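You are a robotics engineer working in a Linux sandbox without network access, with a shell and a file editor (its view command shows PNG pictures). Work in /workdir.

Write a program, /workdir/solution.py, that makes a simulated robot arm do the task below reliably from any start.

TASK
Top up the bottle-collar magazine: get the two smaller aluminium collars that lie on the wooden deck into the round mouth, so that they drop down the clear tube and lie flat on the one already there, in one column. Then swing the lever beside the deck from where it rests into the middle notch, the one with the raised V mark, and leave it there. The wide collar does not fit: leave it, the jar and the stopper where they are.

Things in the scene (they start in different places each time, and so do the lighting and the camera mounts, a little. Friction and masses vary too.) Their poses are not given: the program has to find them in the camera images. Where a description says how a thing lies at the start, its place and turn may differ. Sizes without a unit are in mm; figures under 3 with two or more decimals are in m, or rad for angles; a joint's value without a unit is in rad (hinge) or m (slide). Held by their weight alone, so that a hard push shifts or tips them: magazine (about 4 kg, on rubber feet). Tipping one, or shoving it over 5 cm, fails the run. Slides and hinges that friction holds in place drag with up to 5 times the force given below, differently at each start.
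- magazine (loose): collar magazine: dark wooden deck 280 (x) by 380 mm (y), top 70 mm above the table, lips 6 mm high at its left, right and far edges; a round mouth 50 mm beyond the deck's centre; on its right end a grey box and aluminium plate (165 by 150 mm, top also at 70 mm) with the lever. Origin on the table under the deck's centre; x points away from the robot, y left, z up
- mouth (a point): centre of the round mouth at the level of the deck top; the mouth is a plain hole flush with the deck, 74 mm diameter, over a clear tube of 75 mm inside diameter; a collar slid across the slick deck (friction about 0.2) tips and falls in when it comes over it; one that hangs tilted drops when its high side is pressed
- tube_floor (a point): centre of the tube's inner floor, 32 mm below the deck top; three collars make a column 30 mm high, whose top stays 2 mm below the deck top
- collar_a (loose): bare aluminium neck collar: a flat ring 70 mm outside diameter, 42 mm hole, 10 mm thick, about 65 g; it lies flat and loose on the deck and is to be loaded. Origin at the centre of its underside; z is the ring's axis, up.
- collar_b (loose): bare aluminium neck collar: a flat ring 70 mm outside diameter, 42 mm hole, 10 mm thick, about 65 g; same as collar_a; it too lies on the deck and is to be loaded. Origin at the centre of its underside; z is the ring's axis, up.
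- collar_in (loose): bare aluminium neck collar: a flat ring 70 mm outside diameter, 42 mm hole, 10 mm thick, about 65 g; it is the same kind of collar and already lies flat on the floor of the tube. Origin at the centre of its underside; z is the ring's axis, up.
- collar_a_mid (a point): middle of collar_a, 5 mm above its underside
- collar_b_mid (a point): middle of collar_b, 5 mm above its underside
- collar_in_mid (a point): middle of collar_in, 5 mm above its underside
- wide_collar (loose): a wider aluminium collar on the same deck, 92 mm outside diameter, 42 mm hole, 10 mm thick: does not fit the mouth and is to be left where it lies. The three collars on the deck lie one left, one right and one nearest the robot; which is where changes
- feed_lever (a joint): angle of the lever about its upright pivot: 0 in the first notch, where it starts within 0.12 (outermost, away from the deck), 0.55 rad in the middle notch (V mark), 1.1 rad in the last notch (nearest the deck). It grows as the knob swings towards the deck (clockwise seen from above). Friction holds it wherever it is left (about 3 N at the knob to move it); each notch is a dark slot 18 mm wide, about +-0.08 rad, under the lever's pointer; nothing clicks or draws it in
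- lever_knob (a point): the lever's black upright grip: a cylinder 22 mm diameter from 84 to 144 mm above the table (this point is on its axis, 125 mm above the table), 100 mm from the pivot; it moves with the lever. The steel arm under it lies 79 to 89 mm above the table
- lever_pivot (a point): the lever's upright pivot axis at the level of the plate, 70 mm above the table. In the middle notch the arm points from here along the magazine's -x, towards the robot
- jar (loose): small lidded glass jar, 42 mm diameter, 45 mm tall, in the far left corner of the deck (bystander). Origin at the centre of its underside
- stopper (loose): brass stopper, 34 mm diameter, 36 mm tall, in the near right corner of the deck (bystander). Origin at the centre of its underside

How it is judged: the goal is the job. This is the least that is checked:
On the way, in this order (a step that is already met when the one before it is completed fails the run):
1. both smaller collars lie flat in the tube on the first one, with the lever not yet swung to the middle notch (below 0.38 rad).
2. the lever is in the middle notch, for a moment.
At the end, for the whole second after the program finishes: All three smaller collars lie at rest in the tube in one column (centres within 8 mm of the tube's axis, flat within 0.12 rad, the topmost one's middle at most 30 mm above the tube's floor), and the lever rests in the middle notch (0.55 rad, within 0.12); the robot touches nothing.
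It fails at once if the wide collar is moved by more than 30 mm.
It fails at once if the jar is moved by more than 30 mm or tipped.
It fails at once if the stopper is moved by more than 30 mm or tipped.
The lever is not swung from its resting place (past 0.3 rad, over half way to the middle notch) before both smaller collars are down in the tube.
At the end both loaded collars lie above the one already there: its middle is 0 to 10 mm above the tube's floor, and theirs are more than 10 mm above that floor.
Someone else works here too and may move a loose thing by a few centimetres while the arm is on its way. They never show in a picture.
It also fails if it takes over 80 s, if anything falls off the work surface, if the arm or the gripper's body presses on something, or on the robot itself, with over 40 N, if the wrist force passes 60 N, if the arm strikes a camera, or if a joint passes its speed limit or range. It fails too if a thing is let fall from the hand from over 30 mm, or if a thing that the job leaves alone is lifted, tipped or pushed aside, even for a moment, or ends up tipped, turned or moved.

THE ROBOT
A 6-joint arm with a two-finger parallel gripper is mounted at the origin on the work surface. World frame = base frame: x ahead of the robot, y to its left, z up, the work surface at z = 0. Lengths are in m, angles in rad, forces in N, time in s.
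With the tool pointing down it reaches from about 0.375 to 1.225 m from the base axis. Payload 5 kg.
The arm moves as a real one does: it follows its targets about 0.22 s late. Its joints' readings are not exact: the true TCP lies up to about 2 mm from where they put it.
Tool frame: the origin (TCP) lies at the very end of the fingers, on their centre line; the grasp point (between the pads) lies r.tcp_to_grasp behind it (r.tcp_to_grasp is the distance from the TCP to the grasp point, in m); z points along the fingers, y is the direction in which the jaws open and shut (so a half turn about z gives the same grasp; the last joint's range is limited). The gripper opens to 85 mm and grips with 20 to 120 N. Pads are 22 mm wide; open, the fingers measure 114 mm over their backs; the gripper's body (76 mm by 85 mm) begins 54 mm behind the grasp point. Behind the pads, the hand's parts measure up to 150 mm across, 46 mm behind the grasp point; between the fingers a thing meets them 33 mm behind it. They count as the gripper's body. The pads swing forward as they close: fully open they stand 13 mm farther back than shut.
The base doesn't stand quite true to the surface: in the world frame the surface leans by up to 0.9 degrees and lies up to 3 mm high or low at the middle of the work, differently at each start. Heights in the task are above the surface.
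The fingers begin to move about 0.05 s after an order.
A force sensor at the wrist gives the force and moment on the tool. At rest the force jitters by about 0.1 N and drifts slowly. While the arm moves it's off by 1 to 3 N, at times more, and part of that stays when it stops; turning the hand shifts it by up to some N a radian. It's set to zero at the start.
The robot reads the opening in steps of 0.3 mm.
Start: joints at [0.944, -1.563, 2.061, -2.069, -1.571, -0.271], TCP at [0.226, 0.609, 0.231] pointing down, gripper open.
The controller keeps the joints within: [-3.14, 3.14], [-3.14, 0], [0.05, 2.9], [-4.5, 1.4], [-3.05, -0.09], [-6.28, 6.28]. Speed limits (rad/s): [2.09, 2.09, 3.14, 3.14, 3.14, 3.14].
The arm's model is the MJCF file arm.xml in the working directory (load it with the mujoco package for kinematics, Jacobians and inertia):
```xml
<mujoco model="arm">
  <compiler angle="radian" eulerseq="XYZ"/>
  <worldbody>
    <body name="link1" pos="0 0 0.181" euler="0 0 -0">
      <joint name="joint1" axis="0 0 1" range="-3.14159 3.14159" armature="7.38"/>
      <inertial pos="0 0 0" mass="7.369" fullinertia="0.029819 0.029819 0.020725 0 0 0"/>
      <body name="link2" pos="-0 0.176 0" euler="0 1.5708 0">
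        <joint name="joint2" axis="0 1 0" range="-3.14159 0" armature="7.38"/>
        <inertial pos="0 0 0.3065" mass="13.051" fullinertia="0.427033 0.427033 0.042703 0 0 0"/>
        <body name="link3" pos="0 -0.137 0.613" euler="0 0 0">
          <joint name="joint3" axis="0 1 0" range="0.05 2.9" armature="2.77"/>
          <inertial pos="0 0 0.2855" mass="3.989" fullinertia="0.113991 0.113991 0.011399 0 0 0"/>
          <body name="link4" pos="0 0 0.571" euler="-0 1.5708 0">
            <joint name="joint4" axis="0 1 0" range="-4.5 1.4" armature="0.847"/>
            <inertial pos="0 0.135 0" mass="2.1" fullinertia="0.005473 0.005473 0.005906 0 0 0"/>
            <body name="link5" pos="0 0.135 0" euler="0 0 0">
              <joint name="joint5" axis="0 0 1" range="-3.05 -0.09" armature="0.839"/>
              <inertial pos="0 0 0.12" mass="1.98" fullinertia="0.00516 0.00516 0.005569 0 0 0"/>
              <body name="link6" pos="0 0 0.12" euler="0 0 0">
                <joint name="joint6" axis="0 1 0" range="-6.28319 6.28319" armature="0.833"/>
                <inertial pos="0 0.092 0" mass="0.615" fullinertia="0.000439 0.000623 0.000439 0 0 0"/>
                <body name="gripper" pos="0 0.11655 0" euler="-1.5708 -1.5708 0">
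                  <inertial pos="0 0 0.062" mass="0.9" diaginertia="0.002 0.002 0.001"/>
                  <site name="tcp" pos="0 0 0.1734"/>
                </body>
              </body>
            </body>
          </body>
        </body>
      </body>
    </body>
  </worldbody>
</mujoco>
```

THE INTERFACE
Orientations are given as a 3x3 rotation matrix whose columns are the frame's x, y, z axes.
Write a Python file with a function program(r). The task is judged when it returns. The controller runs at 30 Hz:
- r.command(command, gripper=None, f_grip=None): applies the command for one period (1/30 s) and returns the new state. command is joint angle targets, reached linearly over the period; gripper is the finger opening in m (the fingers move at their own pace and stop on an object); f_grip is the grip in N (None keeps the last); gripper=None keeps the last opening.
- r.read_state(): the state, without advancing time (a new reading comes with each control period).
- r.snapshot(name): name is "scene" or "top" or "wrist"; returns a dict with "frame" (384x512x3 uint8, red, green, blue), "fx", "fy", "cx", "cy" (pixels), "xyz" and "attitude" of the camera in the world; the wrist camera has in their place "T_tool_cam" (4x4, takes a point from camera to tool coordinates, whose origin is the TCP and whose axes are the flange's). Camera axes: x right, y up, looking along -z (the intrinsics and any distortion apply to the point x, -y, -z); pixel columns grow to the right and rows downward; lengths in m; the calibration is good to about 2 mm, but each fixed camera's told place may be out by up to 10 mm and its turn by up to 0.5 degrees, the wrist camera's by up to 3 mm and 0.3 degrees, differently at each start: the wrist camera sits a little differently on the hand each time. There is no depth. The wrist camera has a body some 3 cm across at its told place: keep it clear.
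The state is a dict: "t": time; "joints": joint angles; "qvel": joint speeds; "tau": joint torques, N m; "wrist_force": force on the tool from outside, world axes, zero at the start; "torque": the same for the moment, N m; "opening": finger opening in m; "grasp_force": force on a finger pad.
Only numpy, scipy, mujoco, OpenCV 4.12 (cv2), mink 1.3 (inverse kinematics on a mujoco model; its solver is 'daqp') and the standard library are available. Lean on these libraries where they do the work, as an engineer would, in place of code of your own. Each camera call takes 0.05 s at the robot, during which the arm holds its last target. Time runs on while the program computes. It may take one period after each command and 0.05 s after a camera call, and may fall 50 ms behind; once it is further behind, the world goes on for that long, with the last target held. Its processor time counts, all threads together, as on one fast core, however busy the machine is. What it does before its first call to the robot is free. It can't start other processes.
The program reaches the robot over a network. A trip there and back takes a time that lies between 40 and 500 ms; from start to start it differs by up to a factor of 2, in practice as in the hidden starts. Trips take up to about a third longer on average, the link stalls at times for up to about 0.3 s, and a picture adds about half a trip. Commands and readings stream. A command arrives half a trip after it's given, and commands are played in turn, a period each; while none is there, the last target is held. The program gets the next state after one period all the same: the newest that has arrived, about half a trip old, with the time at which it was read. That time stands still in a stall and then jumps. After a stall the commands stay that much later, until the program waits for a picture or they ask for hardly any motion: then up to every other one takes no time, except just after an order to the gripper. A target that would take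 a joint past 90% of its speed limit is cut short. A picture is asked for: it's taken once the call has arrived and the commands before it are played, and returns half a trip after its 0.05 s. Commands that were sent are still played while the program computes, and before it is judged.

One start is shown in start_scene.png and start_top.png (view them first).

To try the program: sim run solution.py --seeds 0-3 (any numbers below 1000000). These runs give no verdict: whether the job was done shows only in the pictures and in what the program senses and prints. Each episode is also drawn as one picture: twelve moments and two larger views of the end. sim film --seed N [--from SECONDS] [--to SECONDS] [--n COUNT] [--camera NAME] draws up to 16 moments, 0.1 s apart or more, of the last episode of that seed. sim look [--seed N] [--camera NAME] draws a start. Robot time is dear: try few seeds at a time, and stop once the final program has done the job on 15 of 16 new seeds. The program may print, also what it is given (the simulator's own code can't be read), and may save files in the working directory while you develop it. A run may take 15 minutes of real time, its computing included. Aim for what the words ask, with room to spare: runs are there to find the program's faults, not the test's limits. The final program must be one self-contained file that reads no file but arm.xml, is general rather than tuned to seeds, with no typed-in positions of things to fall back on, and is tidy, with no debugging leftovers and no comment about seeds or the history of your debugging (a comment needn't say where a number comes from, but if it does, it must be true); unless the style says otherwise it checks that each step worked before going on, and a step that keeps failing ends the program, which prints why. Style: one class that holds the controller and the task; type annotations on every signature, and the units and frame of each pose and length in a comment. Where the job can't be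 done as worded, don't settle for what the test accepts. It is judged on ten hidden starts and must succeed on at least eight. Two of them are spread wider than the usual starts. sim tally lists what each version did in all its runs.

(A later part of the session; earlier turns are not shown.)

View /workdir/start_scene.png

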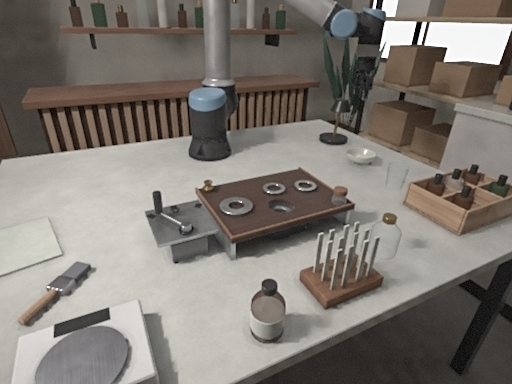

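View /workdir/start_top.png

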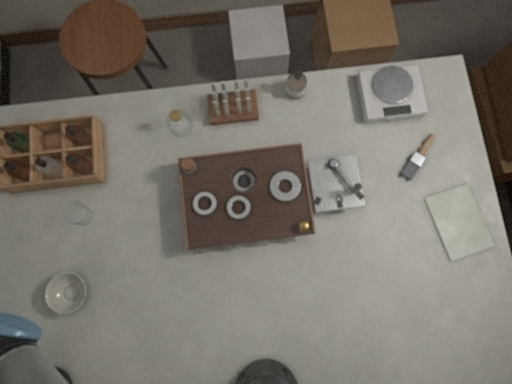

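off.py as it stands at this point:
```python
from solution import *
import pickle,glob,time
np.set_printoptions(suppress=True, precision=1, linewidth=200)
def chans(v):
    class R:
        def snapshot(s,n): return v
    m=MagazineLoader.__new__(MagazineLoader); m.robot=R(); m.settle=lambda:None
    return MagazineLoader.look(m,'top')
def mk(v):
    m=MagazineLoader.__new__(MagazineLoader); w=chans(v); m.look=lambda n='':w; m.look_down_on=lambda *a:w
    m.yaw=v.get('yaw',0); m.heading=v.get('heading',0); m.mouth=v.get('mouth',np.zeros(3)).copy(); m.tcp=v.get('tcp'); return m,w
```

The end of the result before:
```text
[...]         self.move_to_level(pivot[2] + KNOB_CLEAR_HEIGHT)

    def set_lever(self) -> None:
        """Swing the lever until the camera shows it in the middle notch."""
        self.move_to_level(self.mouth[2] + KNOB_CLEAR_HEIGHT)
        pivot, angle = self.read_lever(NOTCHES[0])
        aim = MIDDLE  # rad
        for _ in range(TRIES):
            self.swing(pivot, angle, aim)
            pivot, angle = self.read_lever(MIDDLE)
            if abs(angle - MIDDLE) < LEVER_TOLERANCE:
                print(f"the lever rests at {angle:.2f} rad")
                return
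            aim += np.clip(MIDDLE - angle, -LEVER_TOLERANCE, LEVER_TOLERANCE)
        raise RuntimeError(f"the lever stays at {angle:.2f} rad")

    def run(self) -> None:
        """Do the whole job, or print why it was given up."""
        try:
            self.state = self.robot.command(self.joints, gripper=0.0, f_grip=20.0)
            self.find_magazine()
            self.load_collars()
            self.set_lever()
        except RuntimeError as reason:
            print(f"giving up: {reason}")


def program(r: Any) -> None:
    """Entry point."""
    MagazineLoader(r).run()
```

```bash
cd /workdir; cat solution.py dev.py > x.py; sim run x.py --seeds 11-14 | tee /tmp/o.txt | grep -v ' fit '; grep ' fit ' /tmp/o.txt | awk '{print $3,$4,$NF}' | sort -k3 -n | head -12
cat > corner.py <<'E'
from off import *
import os
for f in sorted(glob.glob('data/r*.pkl'),key=os.path.getmtime)[-4:]:
    s,l=pickle.load(open(f,'rb')); held=(l[:,13]>.02)&(l[:,13]<.03)&(l[:,0]<43)
    idx=np.where(held)[0]
    for seg in np.split(idx,np.where(np.diff(idx)>1)[0]+1):
        a=l[seg]; 
        if len(a)<30: continue
        low=a[:,6]<a[0,6]+.013
        d=np.minimum(np.linalg.norm(a[:,4:6]-a[0,4:6],axis=1),np.linalg.norm(a[:,4:6]-a[-1,4:6],axis=1))
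        print(f,'sideways while low',round(d[low].max()*1e3,1),'carry',round((a[:,6].max()-a[0,6])*1e3,1),'min r',round(np.linalg.norm(l[:,4:6],axis=1).min(),3),'q3',round(l[:,16].max(),2))
E
python corner.py
```

```text
seed 11: ran (58.07 s, 1.38 s of it while the program computed)
  peaks (forces smoothed over 0.04 s; joint_speed as a share of its limit): {'wrist_N': 21.22, 'joint_speed': 0.41}
  printed:
    [13.8] lower False 59.6 70.3 [ 6.1  2.4 14.3]
    [15.0] grip 24.6
    [16.2] column [ -0.9   1.8 -22.7] True
    [21.2] lower True 55.1 55.1 [0.9 0.7 0.5]
    [23.7] column [ -1.    0.2 -11.1] True
    2 collars lie flat in the tube
    [32.3] lower False 58.6 69.9 [ 4.6  0.9 10.1]
    [33.5] grip 24.3
    [35.3] column [ -0.9   0.  -11.3] True
    [39.0] lower True 66.3 66.3 [0.4 0.5 1.1]
    [41.4] column [-1.2  0.5 -3.4] True
    3 collars lie flat in the tube
    [43.9] lever [  10.7 -275.9    0. ] -0.19 0.01
    [49.0] lower True 131.6 131.6 [0.4 0.6 0.6]
    [56.2] lever [   8.2 -275.1    0. ] -0.18 0.525
    the lever rests at 0.53 rad
    data/r19066403.pkl
seed 12: ran (59.1 s, 1.31 s of it while the program computed)
  peaks (forces smoothed over 0.04 s; joint_speed as a share of its limit): {'wrist_N': 16.13, 'joint_speed': 0.37}
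  printed:
    [13.7] lower False 66.5 74.6 [3.  1.1 5.6]
    [14.9] grip 25.8
    [16.9] column [ -0.6  -1.2 -23.7] True
    [21.9] lower True 58.4 58.4 [0.6 0.7 0.7]
    [24.4] column [  1.    0.  -11.7] True
    2 collars lie flat in the tube
    [33.7] lower False 65.0 73.6 [4.1 0.6 8.2]
    [35.0] grip 26.6
    [36.7] column [  1.1  -0.3 -11.5] True
    [40.4] lower True 69.3 69.3 [0.6 0.6 0.8]
    [42.8] column [ 0.6 -0.  -4.2] True
    3 collars lie flat in the tube
    [45.4] lever [   8.5 -274.2    0. ] -0.12 0.03
    [50.4] lower True 137.3 137.3 [0.5 0.9 0.6]
    [57.3] lever [   9. -274.    0.] -0.12 0.555
    the lever rests at 0.56 rad
    data/r19066297.pkl
seed 13: ran (59.92 s, 1.38 s of it while the program computed)
  peaks (forces smoothed over 0.04 s; joint_speed as a share of its limit): {'wrist_N': 18.27, 'joint_speed': 0.39}
  printed:
    [13.8] lower False 64.6 73.1 [3.4 0.5 8.7]
    [15.2] grip 27.2
    [17.0] column [ -1.9  -0.1 -24. ] True
    [22.4] lower True 56.6 56.6 [0.7 0.7 0.5]
    [24.9] column [  0.6  -0.2 -11. ] True
    2 collars lie flat in the tube
    [34.3] lower False 65.7 73.8 [3.2 1.2 9.6]
    [35.5] grip 27.2
    [37.2] column [  0.5  -0.2 -11.3] True
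    [41.2] lower True 66.8 66.8 [0.8 0.7 0.5]
    [43.6] column [ 0.2 -0.2 -3.2] True
    3 collars lie flat in the tube
    [46.2] lever [  10.2 -275.1    0. ] -0.09 0.03
    [51.2] lower True 135.3 135.3 [0.8 0.9 0.7]
    [58.1] lever [  10. -274.    0.] -0.09 0.515
    the lever rests at 0.52 rad
    data/r19075547.pkl
seed 14: ran (58.21 s, 1.32 s of it while the program computed)
  peaks (forces smoothed over 0.04 s; joint_speed as a share of its limit): {'wrist_N': 18.96, 'joint_speed': 0.36}
  printed:
    [13.4] lower False 62.5 71.8 [3.9 0.5 8.9]
    [14.7] grip 25.8
    [16.3] column [ -0.4   0.4 -23.2] True
    [21.3] lower True 56.1 56.1 [0.5 0.6 0.6]
    [23.7] column [ -0.8   0.3 -10.9] True
    2 collars lie flat in the tube
    [32.9] lower False 62.4 71.5 [3.4 0.6 6.9]
    [34.1] grip 26.3
    [36.0] column [ -0.6   0.  -11.3] True
    [39.6] lower True 66.6 66.6 [0.8 0.8 0.8]
    [42.0] column [-0.7 -0.2 -2.8] True
    3 collars lie flat in the tube
    [44.5] lever [   9.2 -274.1    0. ] 0.15 0.005
    [49.4] lower True 134.0 134.0 [0.6 0.5 0.6]
    [56.3] lever [  10. -274.    0.] 0.15 0.545
    the lever rests at 0.55 rad
    data/r19066070.pkl
seed 11 drawn, picture: /workdir/pics/film_28_11.png
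seed 12 drawn, picture: /workdir/pics/film_28_12.png
seed 13 drawn, picture: /workdir/pics/film_28_13.png
seed 14 drawn, picture: /workdir/pics/film_28_14.png
4 run
4 metal 0.79
8 metal 0.8
8 metal 0.82
8 metal 0.83
4 metal 0.87
8 metal 0.89
1 metal 0.91
1 metal 0.92
1 metal 0.92
4 metal 0.92
4 metal 0.92
1 metal 0.93
data/r19066070.pkl sideways while low 0.2 carry 21.5 min r 0.463 q3 2.48
data/r19066070.pkl sideways while low 0.2 carry 20.8 min r 0.463 q3 2.48
data/r19066297.pkl sideways while low 0.2 carry 22.6 min r 0.493 q3 2.42
data/r19066297.pkl sideways while low 0.2 carry 22.2 min r 0.493 q3 2.42
data/r19066403.pkl sideways while low 0.2 carry 20.0 min r 0.481 q3 2.44
data/r19066403.pkl sideways while low 0.2 carry 19.8 min r 0.481 q3 2.44
data/r19075547.pkl sideways while low 0.2 carry 22.4 min r 0.409 q3 2.55
data/r19075547.pkl sideways while low 0.1 carry 21.3 min r 0.409 q3 2.55
```

```bash
cd /workdir; sim run solution.py --seeds 200-207
```

```text
seed 200: ran (55.57 s, 1.14 s of it while the program computed)
  peaks (forces smoothed over 0.04 s; joint_speed as a share of its limit): {'wrist_N': 16.77, 'joint_speed': 0.38}
  printed:
    2 collars lie flat in the tube
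    3 collars lie flat in the tube
    the lever rests at 0.55 rad
seed 201: ran (53.28 s, 1.23 s of it while the program computed)
  peaks (forces smoothed over 0.04 s; joint_speed as a share of its limit): {'wrist_N': 18.06, 'joint_speed': 0.4}
  printed:
    2 collars lie flat in the tube
    3 collars lie flat in the tube
    the lever rests at 0.54 rad
seed 202: ran (56.27 s, 0.93 s of it while the program computed)
  peaks (forces smoothed over 0.04 s; joint_speed as a share of its limit): {'wrist_N': 18.5, 'joint_speed': 0.44}
  printed:
    2 collars lie flat in the tube
    3 collars lie flat in the tube
    the lever rests at 0.56 rad
seed 203: ran (55.11 s, 1.07 s of it while the program computed)
  peaks (forces smoothed over 0.04 s; joint_speed as a share of its limit): {'wrist_N': 18.55, 'joint_speed': 0.38}
  printed:
    2 collars lie flat in the tube
    3 collars lie flat in the tube
    the lever rests at 0.55 rad
seed 204: ran (54.41 s, 0.88 s of it while the program computed)
  peaks (forces smoothed over 0.04 s; joint_speed as a share of its limit): {'wrist_N': 16.23, 'joint_speed': 0.38}
  printed:
    2 collars lie flat in the tube
    3 collars lie flat in the tube
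    the lever rests at 0.54 rad
seed 205: ran (57.78 s, 1.01 s of it while the program computed)
  peaks (forces smoothed over 0.04 s; joint_speed as a share of its limit): {'wrist_N': 17.73, 'joint_speed': 0.38}
  printed:
    2 collars lie flat in the tube
    3 collars lie flat in the tube
    the lever rests at 0.56 rad
seed 206: ran (56.5 s, 1.1 s of it while the program computed)
  peaks (forces smoothed over 0.04 s; joint_speed as a share of its limit): {'wrist_N': 17.09, 'joint_speed': 0.34}
  printed:
    2 collars lie flat in the tube
    3 collars lie flat in the tube
    the lever rests at 0.55 rad
seed 207: ran (57.91 s, 1.26 s of it while the program computed)
  peaks (forces smoothed over 0.04 s; joint_speed as a share of its limit): {'wrist_N': 23.94, 'joint_speed': 0.36}
  printed:
    2 collars lie flat in the tube
    3 collars lie flat in the tube
    the lever rests at 0.56 rad
seed 200 drawn, picture: /workdir/pics/film_36_200.png
seed 201 drawn, picture: /workdir/pics/film_36_201.png
seed 202 drawn, picture: /workdir/pics/film_36_202.png
seed 203 drawn, picture: /workdir/pics/film_36_203.png
seed 204 drawn, picture: /workdir/pics/film_36_204.png
seed 205 drawn, picture: /workdir/pics/film_36_205.png
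seed 206 drawn, picture: /workdir/pics/film_36_206.png
seed 207 drawn, picture: /workdir/pics/film_36_207.png
8 run
```

View /workdir/pics/film_36_207.png

```bash
cd /workdir; python -c "
import cv2,numpy as np
im=[cv2.resize(cv2.imread(f'pics/film_36_{s}.png')[675:],None,fx=.75,fy=.75,interpolation=cv2.INTER_AREA) for s in range(200,208)]
cv2.imwrite('/tmp/m.png',np.vstack([np.hstack(im[i:i+2]) for i in range(0,8,2)]))"
```

View /tmp/m.png

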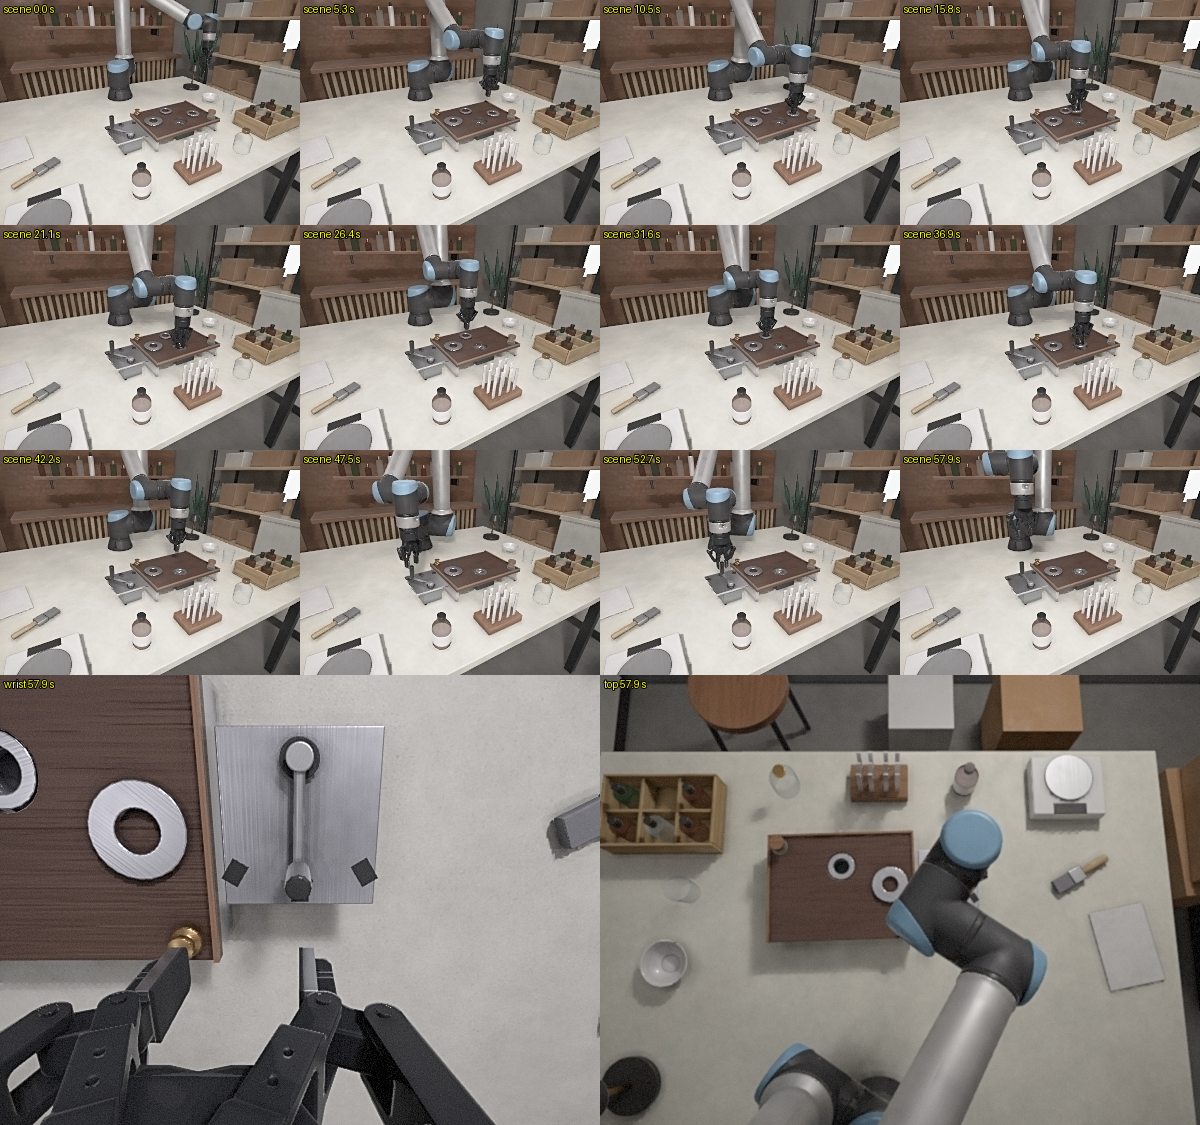

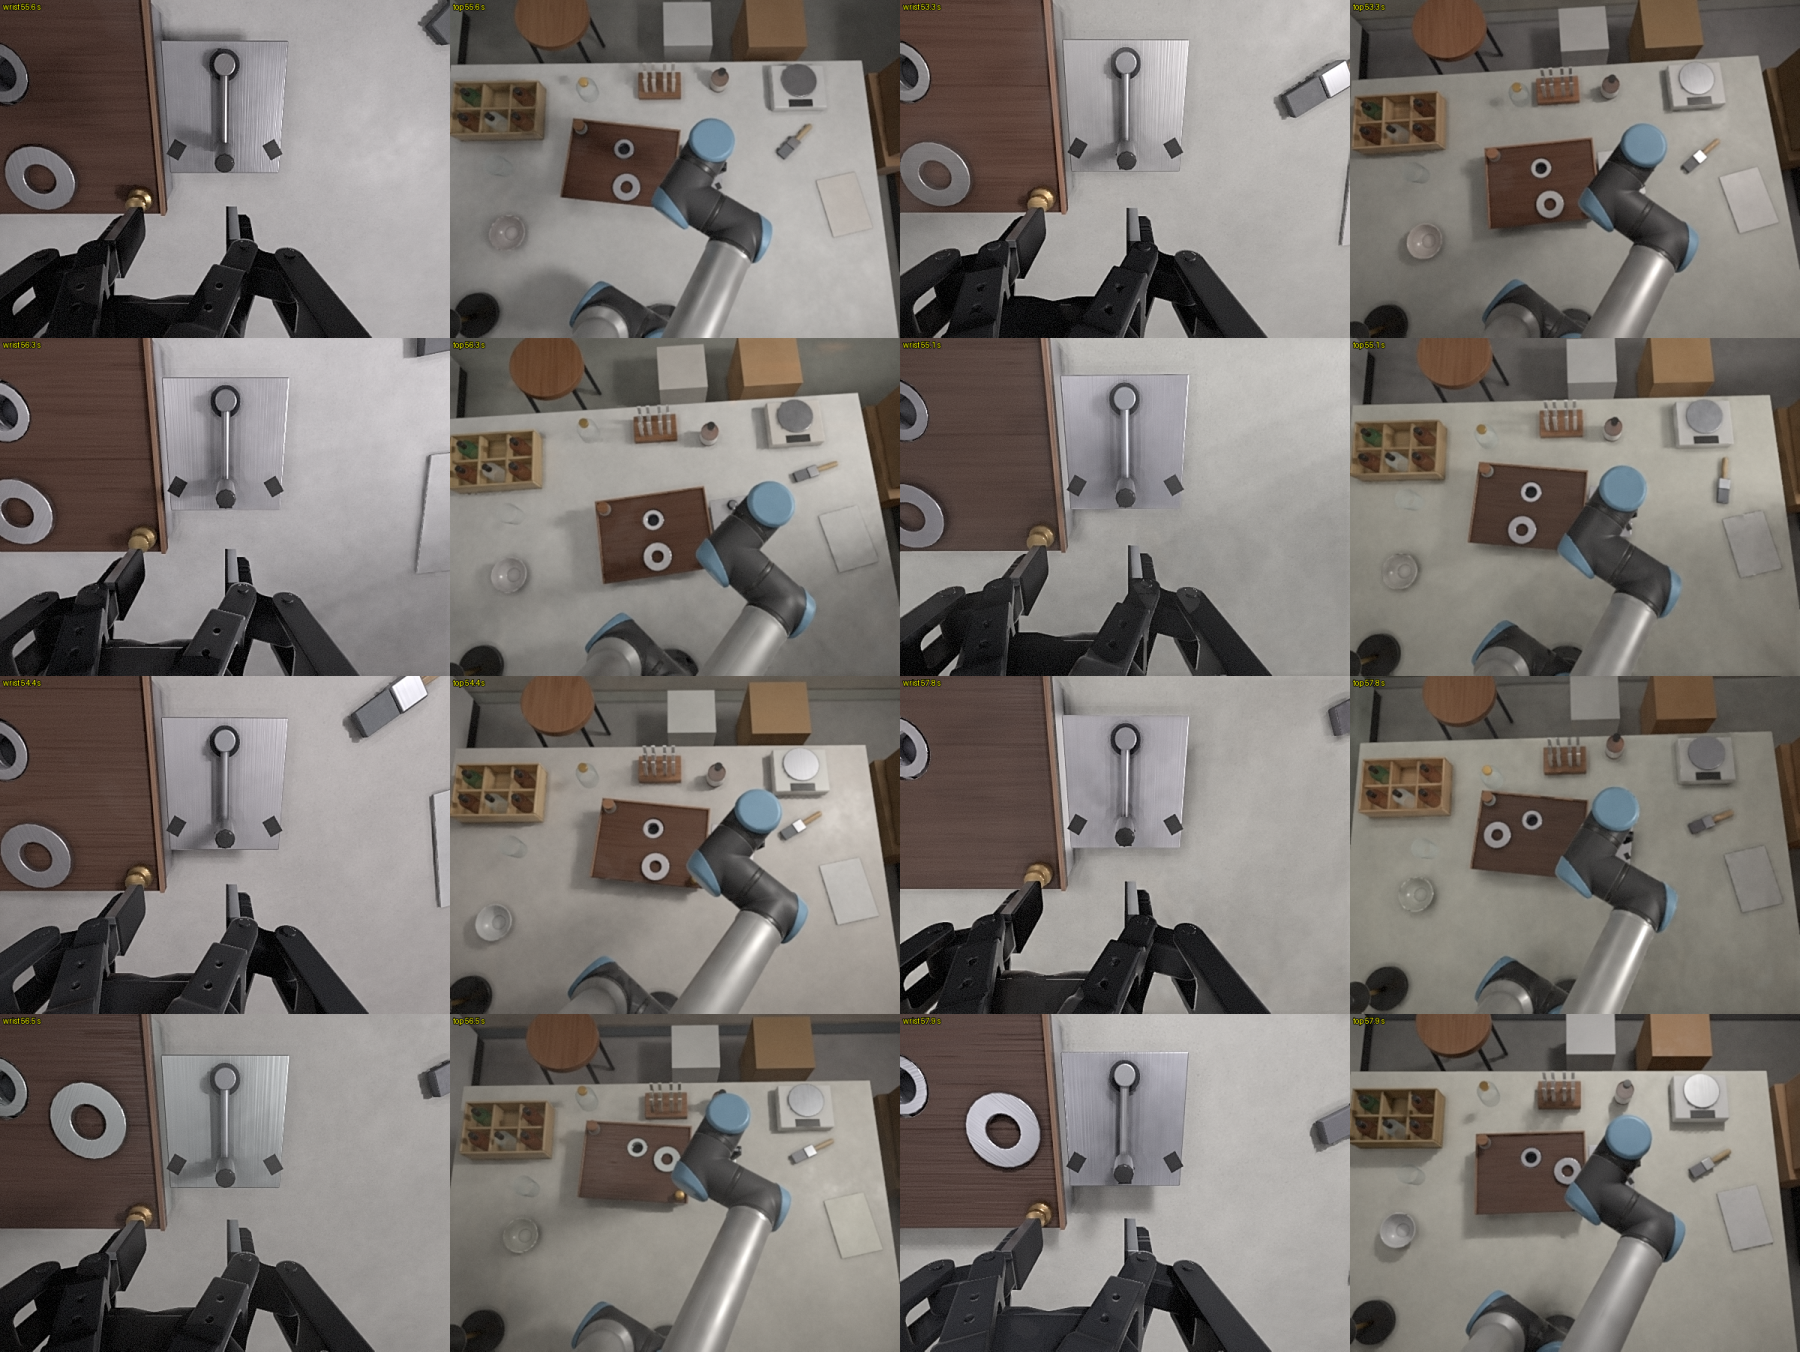

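```bash
cd /workdir; sim run solution.py --seeds 208-215 | grep -v drawn; python -c "
import cv2,numpy as np,glob
im=[cv2.resize(cv2.imread(glob.glob(f'pics/film_*_{s}.png')[0])[675:],None,fx=.75,fy=.75,interpolation=cv2.INTER_AREA) for s in range(208,216)]
cv2.imwrite('/tmp/m.png',np.vstack([np.hstack(im[i:i+2]) for i in range(0,8,2)]))"
cat > wide.py <<'E'
from off import *
import os
for f in sorted(glob.glob('data/r*.pkl'),key=os.path.getmtime)[-8:]:
    s,l=pickle.load(open(f,'rb')); m,w=mk(s[1]); sc,p,_=m.best_match(w,'metal',m.annulus(.021,.046,.007),.054,m.mouth+.01*UP,(.18,.18),.002,[m.heading]); out=[]
    for v in s:
        if v['tag'][1]=='seat':
            m,w=mk(v); c,sh=m.fit_circles(w,'metal',np.r_[p[:2],m.mouth[2]+.01],[(.021,1),(.046,-1)],free_level=False); out.append(((c-p)[:2]*1e3,round(sh,2),m.mouth[:2]*1e3))
    print(f,*out[0],'|',*out[-1])
E
python wide.py
```

View /tmp/m.png

```text
seed 208: ran (56.8 s, 1.16 s of it while the program computed)
  peaks (forces smoothed over 0.04 s; joint_speed as a share of its limit): {'wrist_N': 15.02, 'joint_speed': 0.34}
  printed:
    2 collars lie flat in the tube
    3 collars lie flat in the tube
    the lever rests at 0.53 rad
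seed 209: ran (56.18 s, 1.15 s of it while the program computed)
  peaks (forces smoothed over 0.04 s; joint_speed as a share of its limit): {'wrist_N': 16.18, 'joint_speed': 0.38}
  printed:
    2 collars lie flat in the tube
    3 collars lie flat in the tube
    the lever rests at 0.54 rad
seed 210: ran (55.54 s, 0.92 s of it while the program computed)
  peaks (forces smoothed over 0.04 s; joint_speed as a share of its limit): {'wrist_N': 14.42, 'joint_speed': 0.39}
  printed:
    2 collars lie flat in the tube
    3 collars lie flat in the tube
    the lever rests at 0.53 rad
seed 211: ran (55.1 s, 1.07 s of it while the program computed)
  peaks (forces smoothed over 0.04 s; joint_speed as a share of its limit): {'wrist_N': 18.09, 'joint_speed': 0.37}
  printed:
    2 collars lie flat in the tube
    3 collars lie flat in the tube
    the lever rests at 0.55 rad
seed 212: ran (57.89 s, 0.9 s of it while the program computed)
  peaks (forces smoothed over 0.04 s; joint_speed as a share of its limit): {'wrist_N': 19.04, 'joint_speed': 0.43}
  printed:
    2 collars lie flat in the tube
    3 collars lie flat in the tube
    the lever rests at 0.55 rad
seed 213: ran (55.33 s, 0.97 s of it while the program computed)
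  peaks (forces smoothed over 0.04 s; joint_speed as a share of its limit): {'wrist_N': 17.82, 'joint_speed': 0.38}
  printed:
    2 collars lie flat in the tube
    3 collars lie flat in the tube
    the lever rests at 0.54 rad
seed 214: ran (55.7 s, 0.83 s of it while the program computed)
  peaks (forces smoothed over 0.04 s; joint_speed as a share of its limit): {'wrist_N': 15.15, 'joint_speed': 0.35}
  printed:
    2 collars lie flat in the tube
    3 collars lie flat in the tube
    the lever rests at 0.54 rad
seed 215: ran (56.44 s, 0.85 s of it while the program computed)
  peaks (forces smoothed over 0.04 s; joint_speed as a share of its limit): {'wrist_N': 28.42, 'joint_speed': 0.36}
  printed:
    2 collars lie flat in the tube
    3 collars lie flat in the tube
    the lever rests at 0.55 rad
8 run
data/r18689306.pkl [0.4 2.1] 0.66 [619.6 181.5] | [0.9 2.8] 0.57 [619.6 181.3]
data/r18704157.pkl [-0.3  0.1] 0.9 [514.4 184.2] | [ 0.2 -0.7] 0.98 [514.5 183.6]
data/r18798428.pkl [-0.5 -1.4] 0.99 [630.9 -71.1] | [-0.5 -1.4] 0.99 [630.8 -71.2]
data/r18817252.pkl [-2.9  0.9] 1.0 [566.4  76.5] | [-2.6  0.2] 1.0 [566.3  76.3]
data/r19066070.pkl [-1.1 -1.8] 0.91 [648.2 154.1] | [-0.9 -1.3] 0.95 [648.2 153.9]
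data/r19066297.pkl [0.1 0.2] 0.74 [604.7 112.1] | [0.3 0.3] 0.74 [604.9 111.9]
data/r19066403.pkl [-0.6 -1.5] 0.99 [630.9 -71.1] | [-0.4 -1.1] 1.0 [630.8 -71.2]
data/r19075547.pkl [-1.9  0.7] 0.99 [602.2  29.5] | [-1.6  1.1] 1.0 [602.3  29.7]
```

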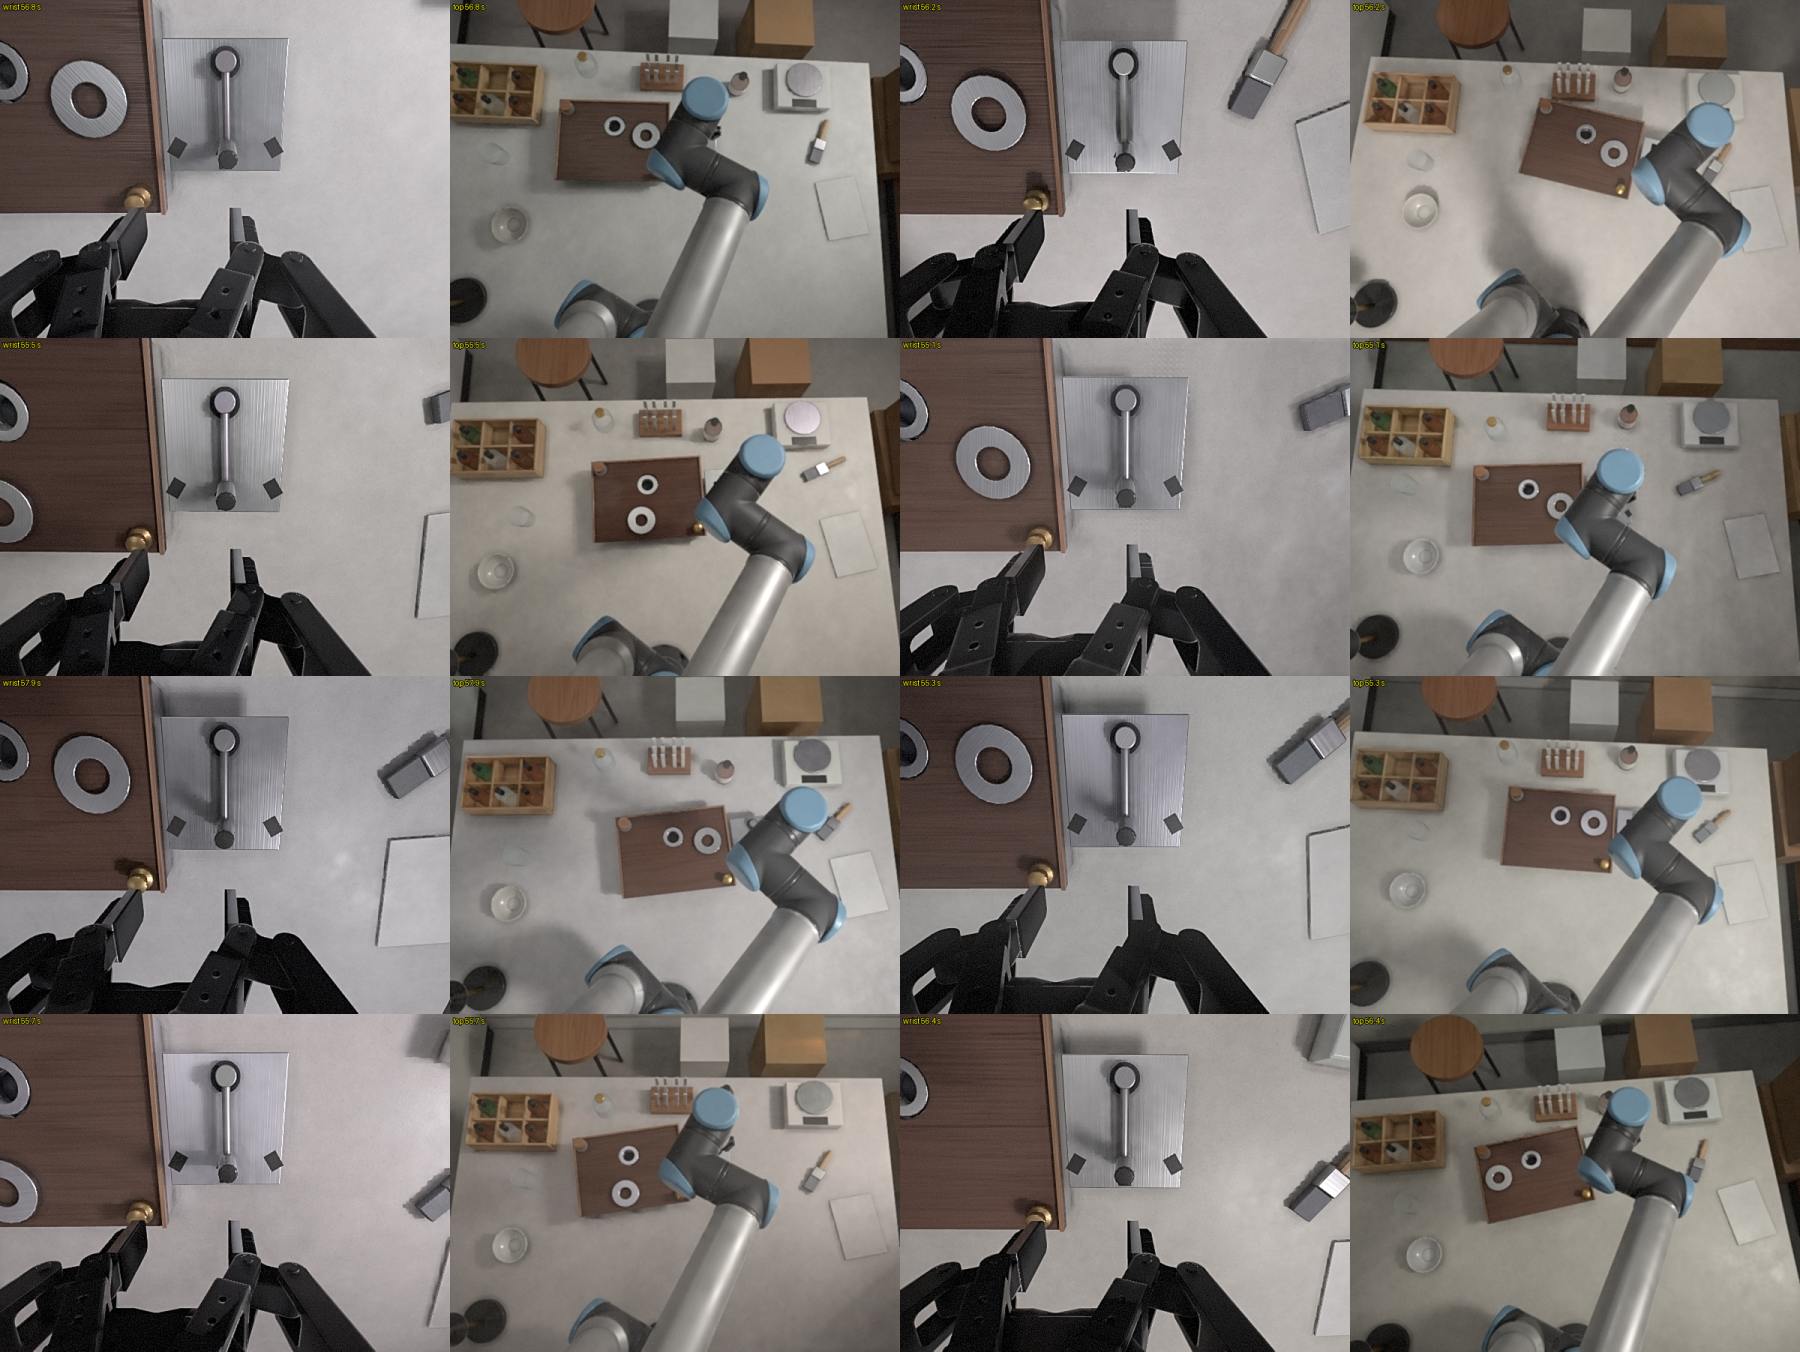

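```bash
cd /workdir; sim tally; mkdir -p /tmp/dev && for f in *.py data __pycache__; do [ $f = solution.py ] || mv $f /tmp/dev/; done; ls; python -c "
import ast
t=ast.parse(open('solution.py').read())
print([n.name for n in ast.walk(t) if isinstance(n,ast.FunctionDef) and (n.returns is None or any(a.annotation is None and a.arg!='self' for a in n.args.args))], sum(isinstance(n,ast.ClassDef) for n in ast.walk(t)))"; grep -n -i -E 'seed|debug|open\(' solution.py
```

```text
versions 1-2: 4 runs
version 3, x.py: 1 runs, on seeds 0; peak wrist force 27 N, highest fall 0 mm, largest shift of a thing to be left alone 0 mm
version 4, x.py: 3 runs, on seeds 0-2; peak wrist force 10 N, highest fall 1 mm, largest shift of a thing to be left alone 0 mm
version 5, x.py: 2 runs, on seeds 0,2; peak wrist force 36 N, highest fall 3 mm, largest shift of a thing to be left alone 0 mm
version 6, x.py: 2 runs, on seeds 3-4; peak wrist force 24 N, highest fall 2 mm, largest shift of a thing to be left alone 0 mm
version 7, x.py: 2 runs, on seeds 3,5; peak wrist force 21 N, highest fall 4 mm, largest shift of a thing to be left alone 0 mm
version 8, x.py: 4 runs, on seeds 3,6,8,10; peak wrist force 28 N, highest fall 1 mm, largest shift of a thing to be left alone 1 mm
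version 9, x.py: 1 runs, on seeds 3; peak wrist force 28 N, highest fall 0 mm, largest shift of a thing to be left alone 0 mm
version 10, x.py: 1 runs, on seeds 6; peak wrist force 15 N, highest fall 0 mm, largest shift of a thing to be left alone 0 mm
version 11, x.py: 2 runs, on seeds 5,7; peak wrist force 20 N, highest fall 4 mm, largest shift of a thing to be left alone 0 mm
version 12, x.py: 2 runs, on seeds 9,11; peak wrist force 62 N, highest fall 0 mm, largest shift of a thing to be left alone 0 mm
version 13, x.py: 4 runs, on seeds 11-14; peak wrist force 21 N, highest fall 1 mm, largest shift of a thing to be left alone 1 mm
version 14, solution.py as it stands: 16 runs, on seeds 200-215; peak wrist force 28 N, highest fall 1 mm, largest shift of a thing to be left alone 3 mm
arm.xml
pics
solution.py
start_scene.png
start_top.png
[] 1
mv: cannot stat '__pycache__': No such file or directory
```

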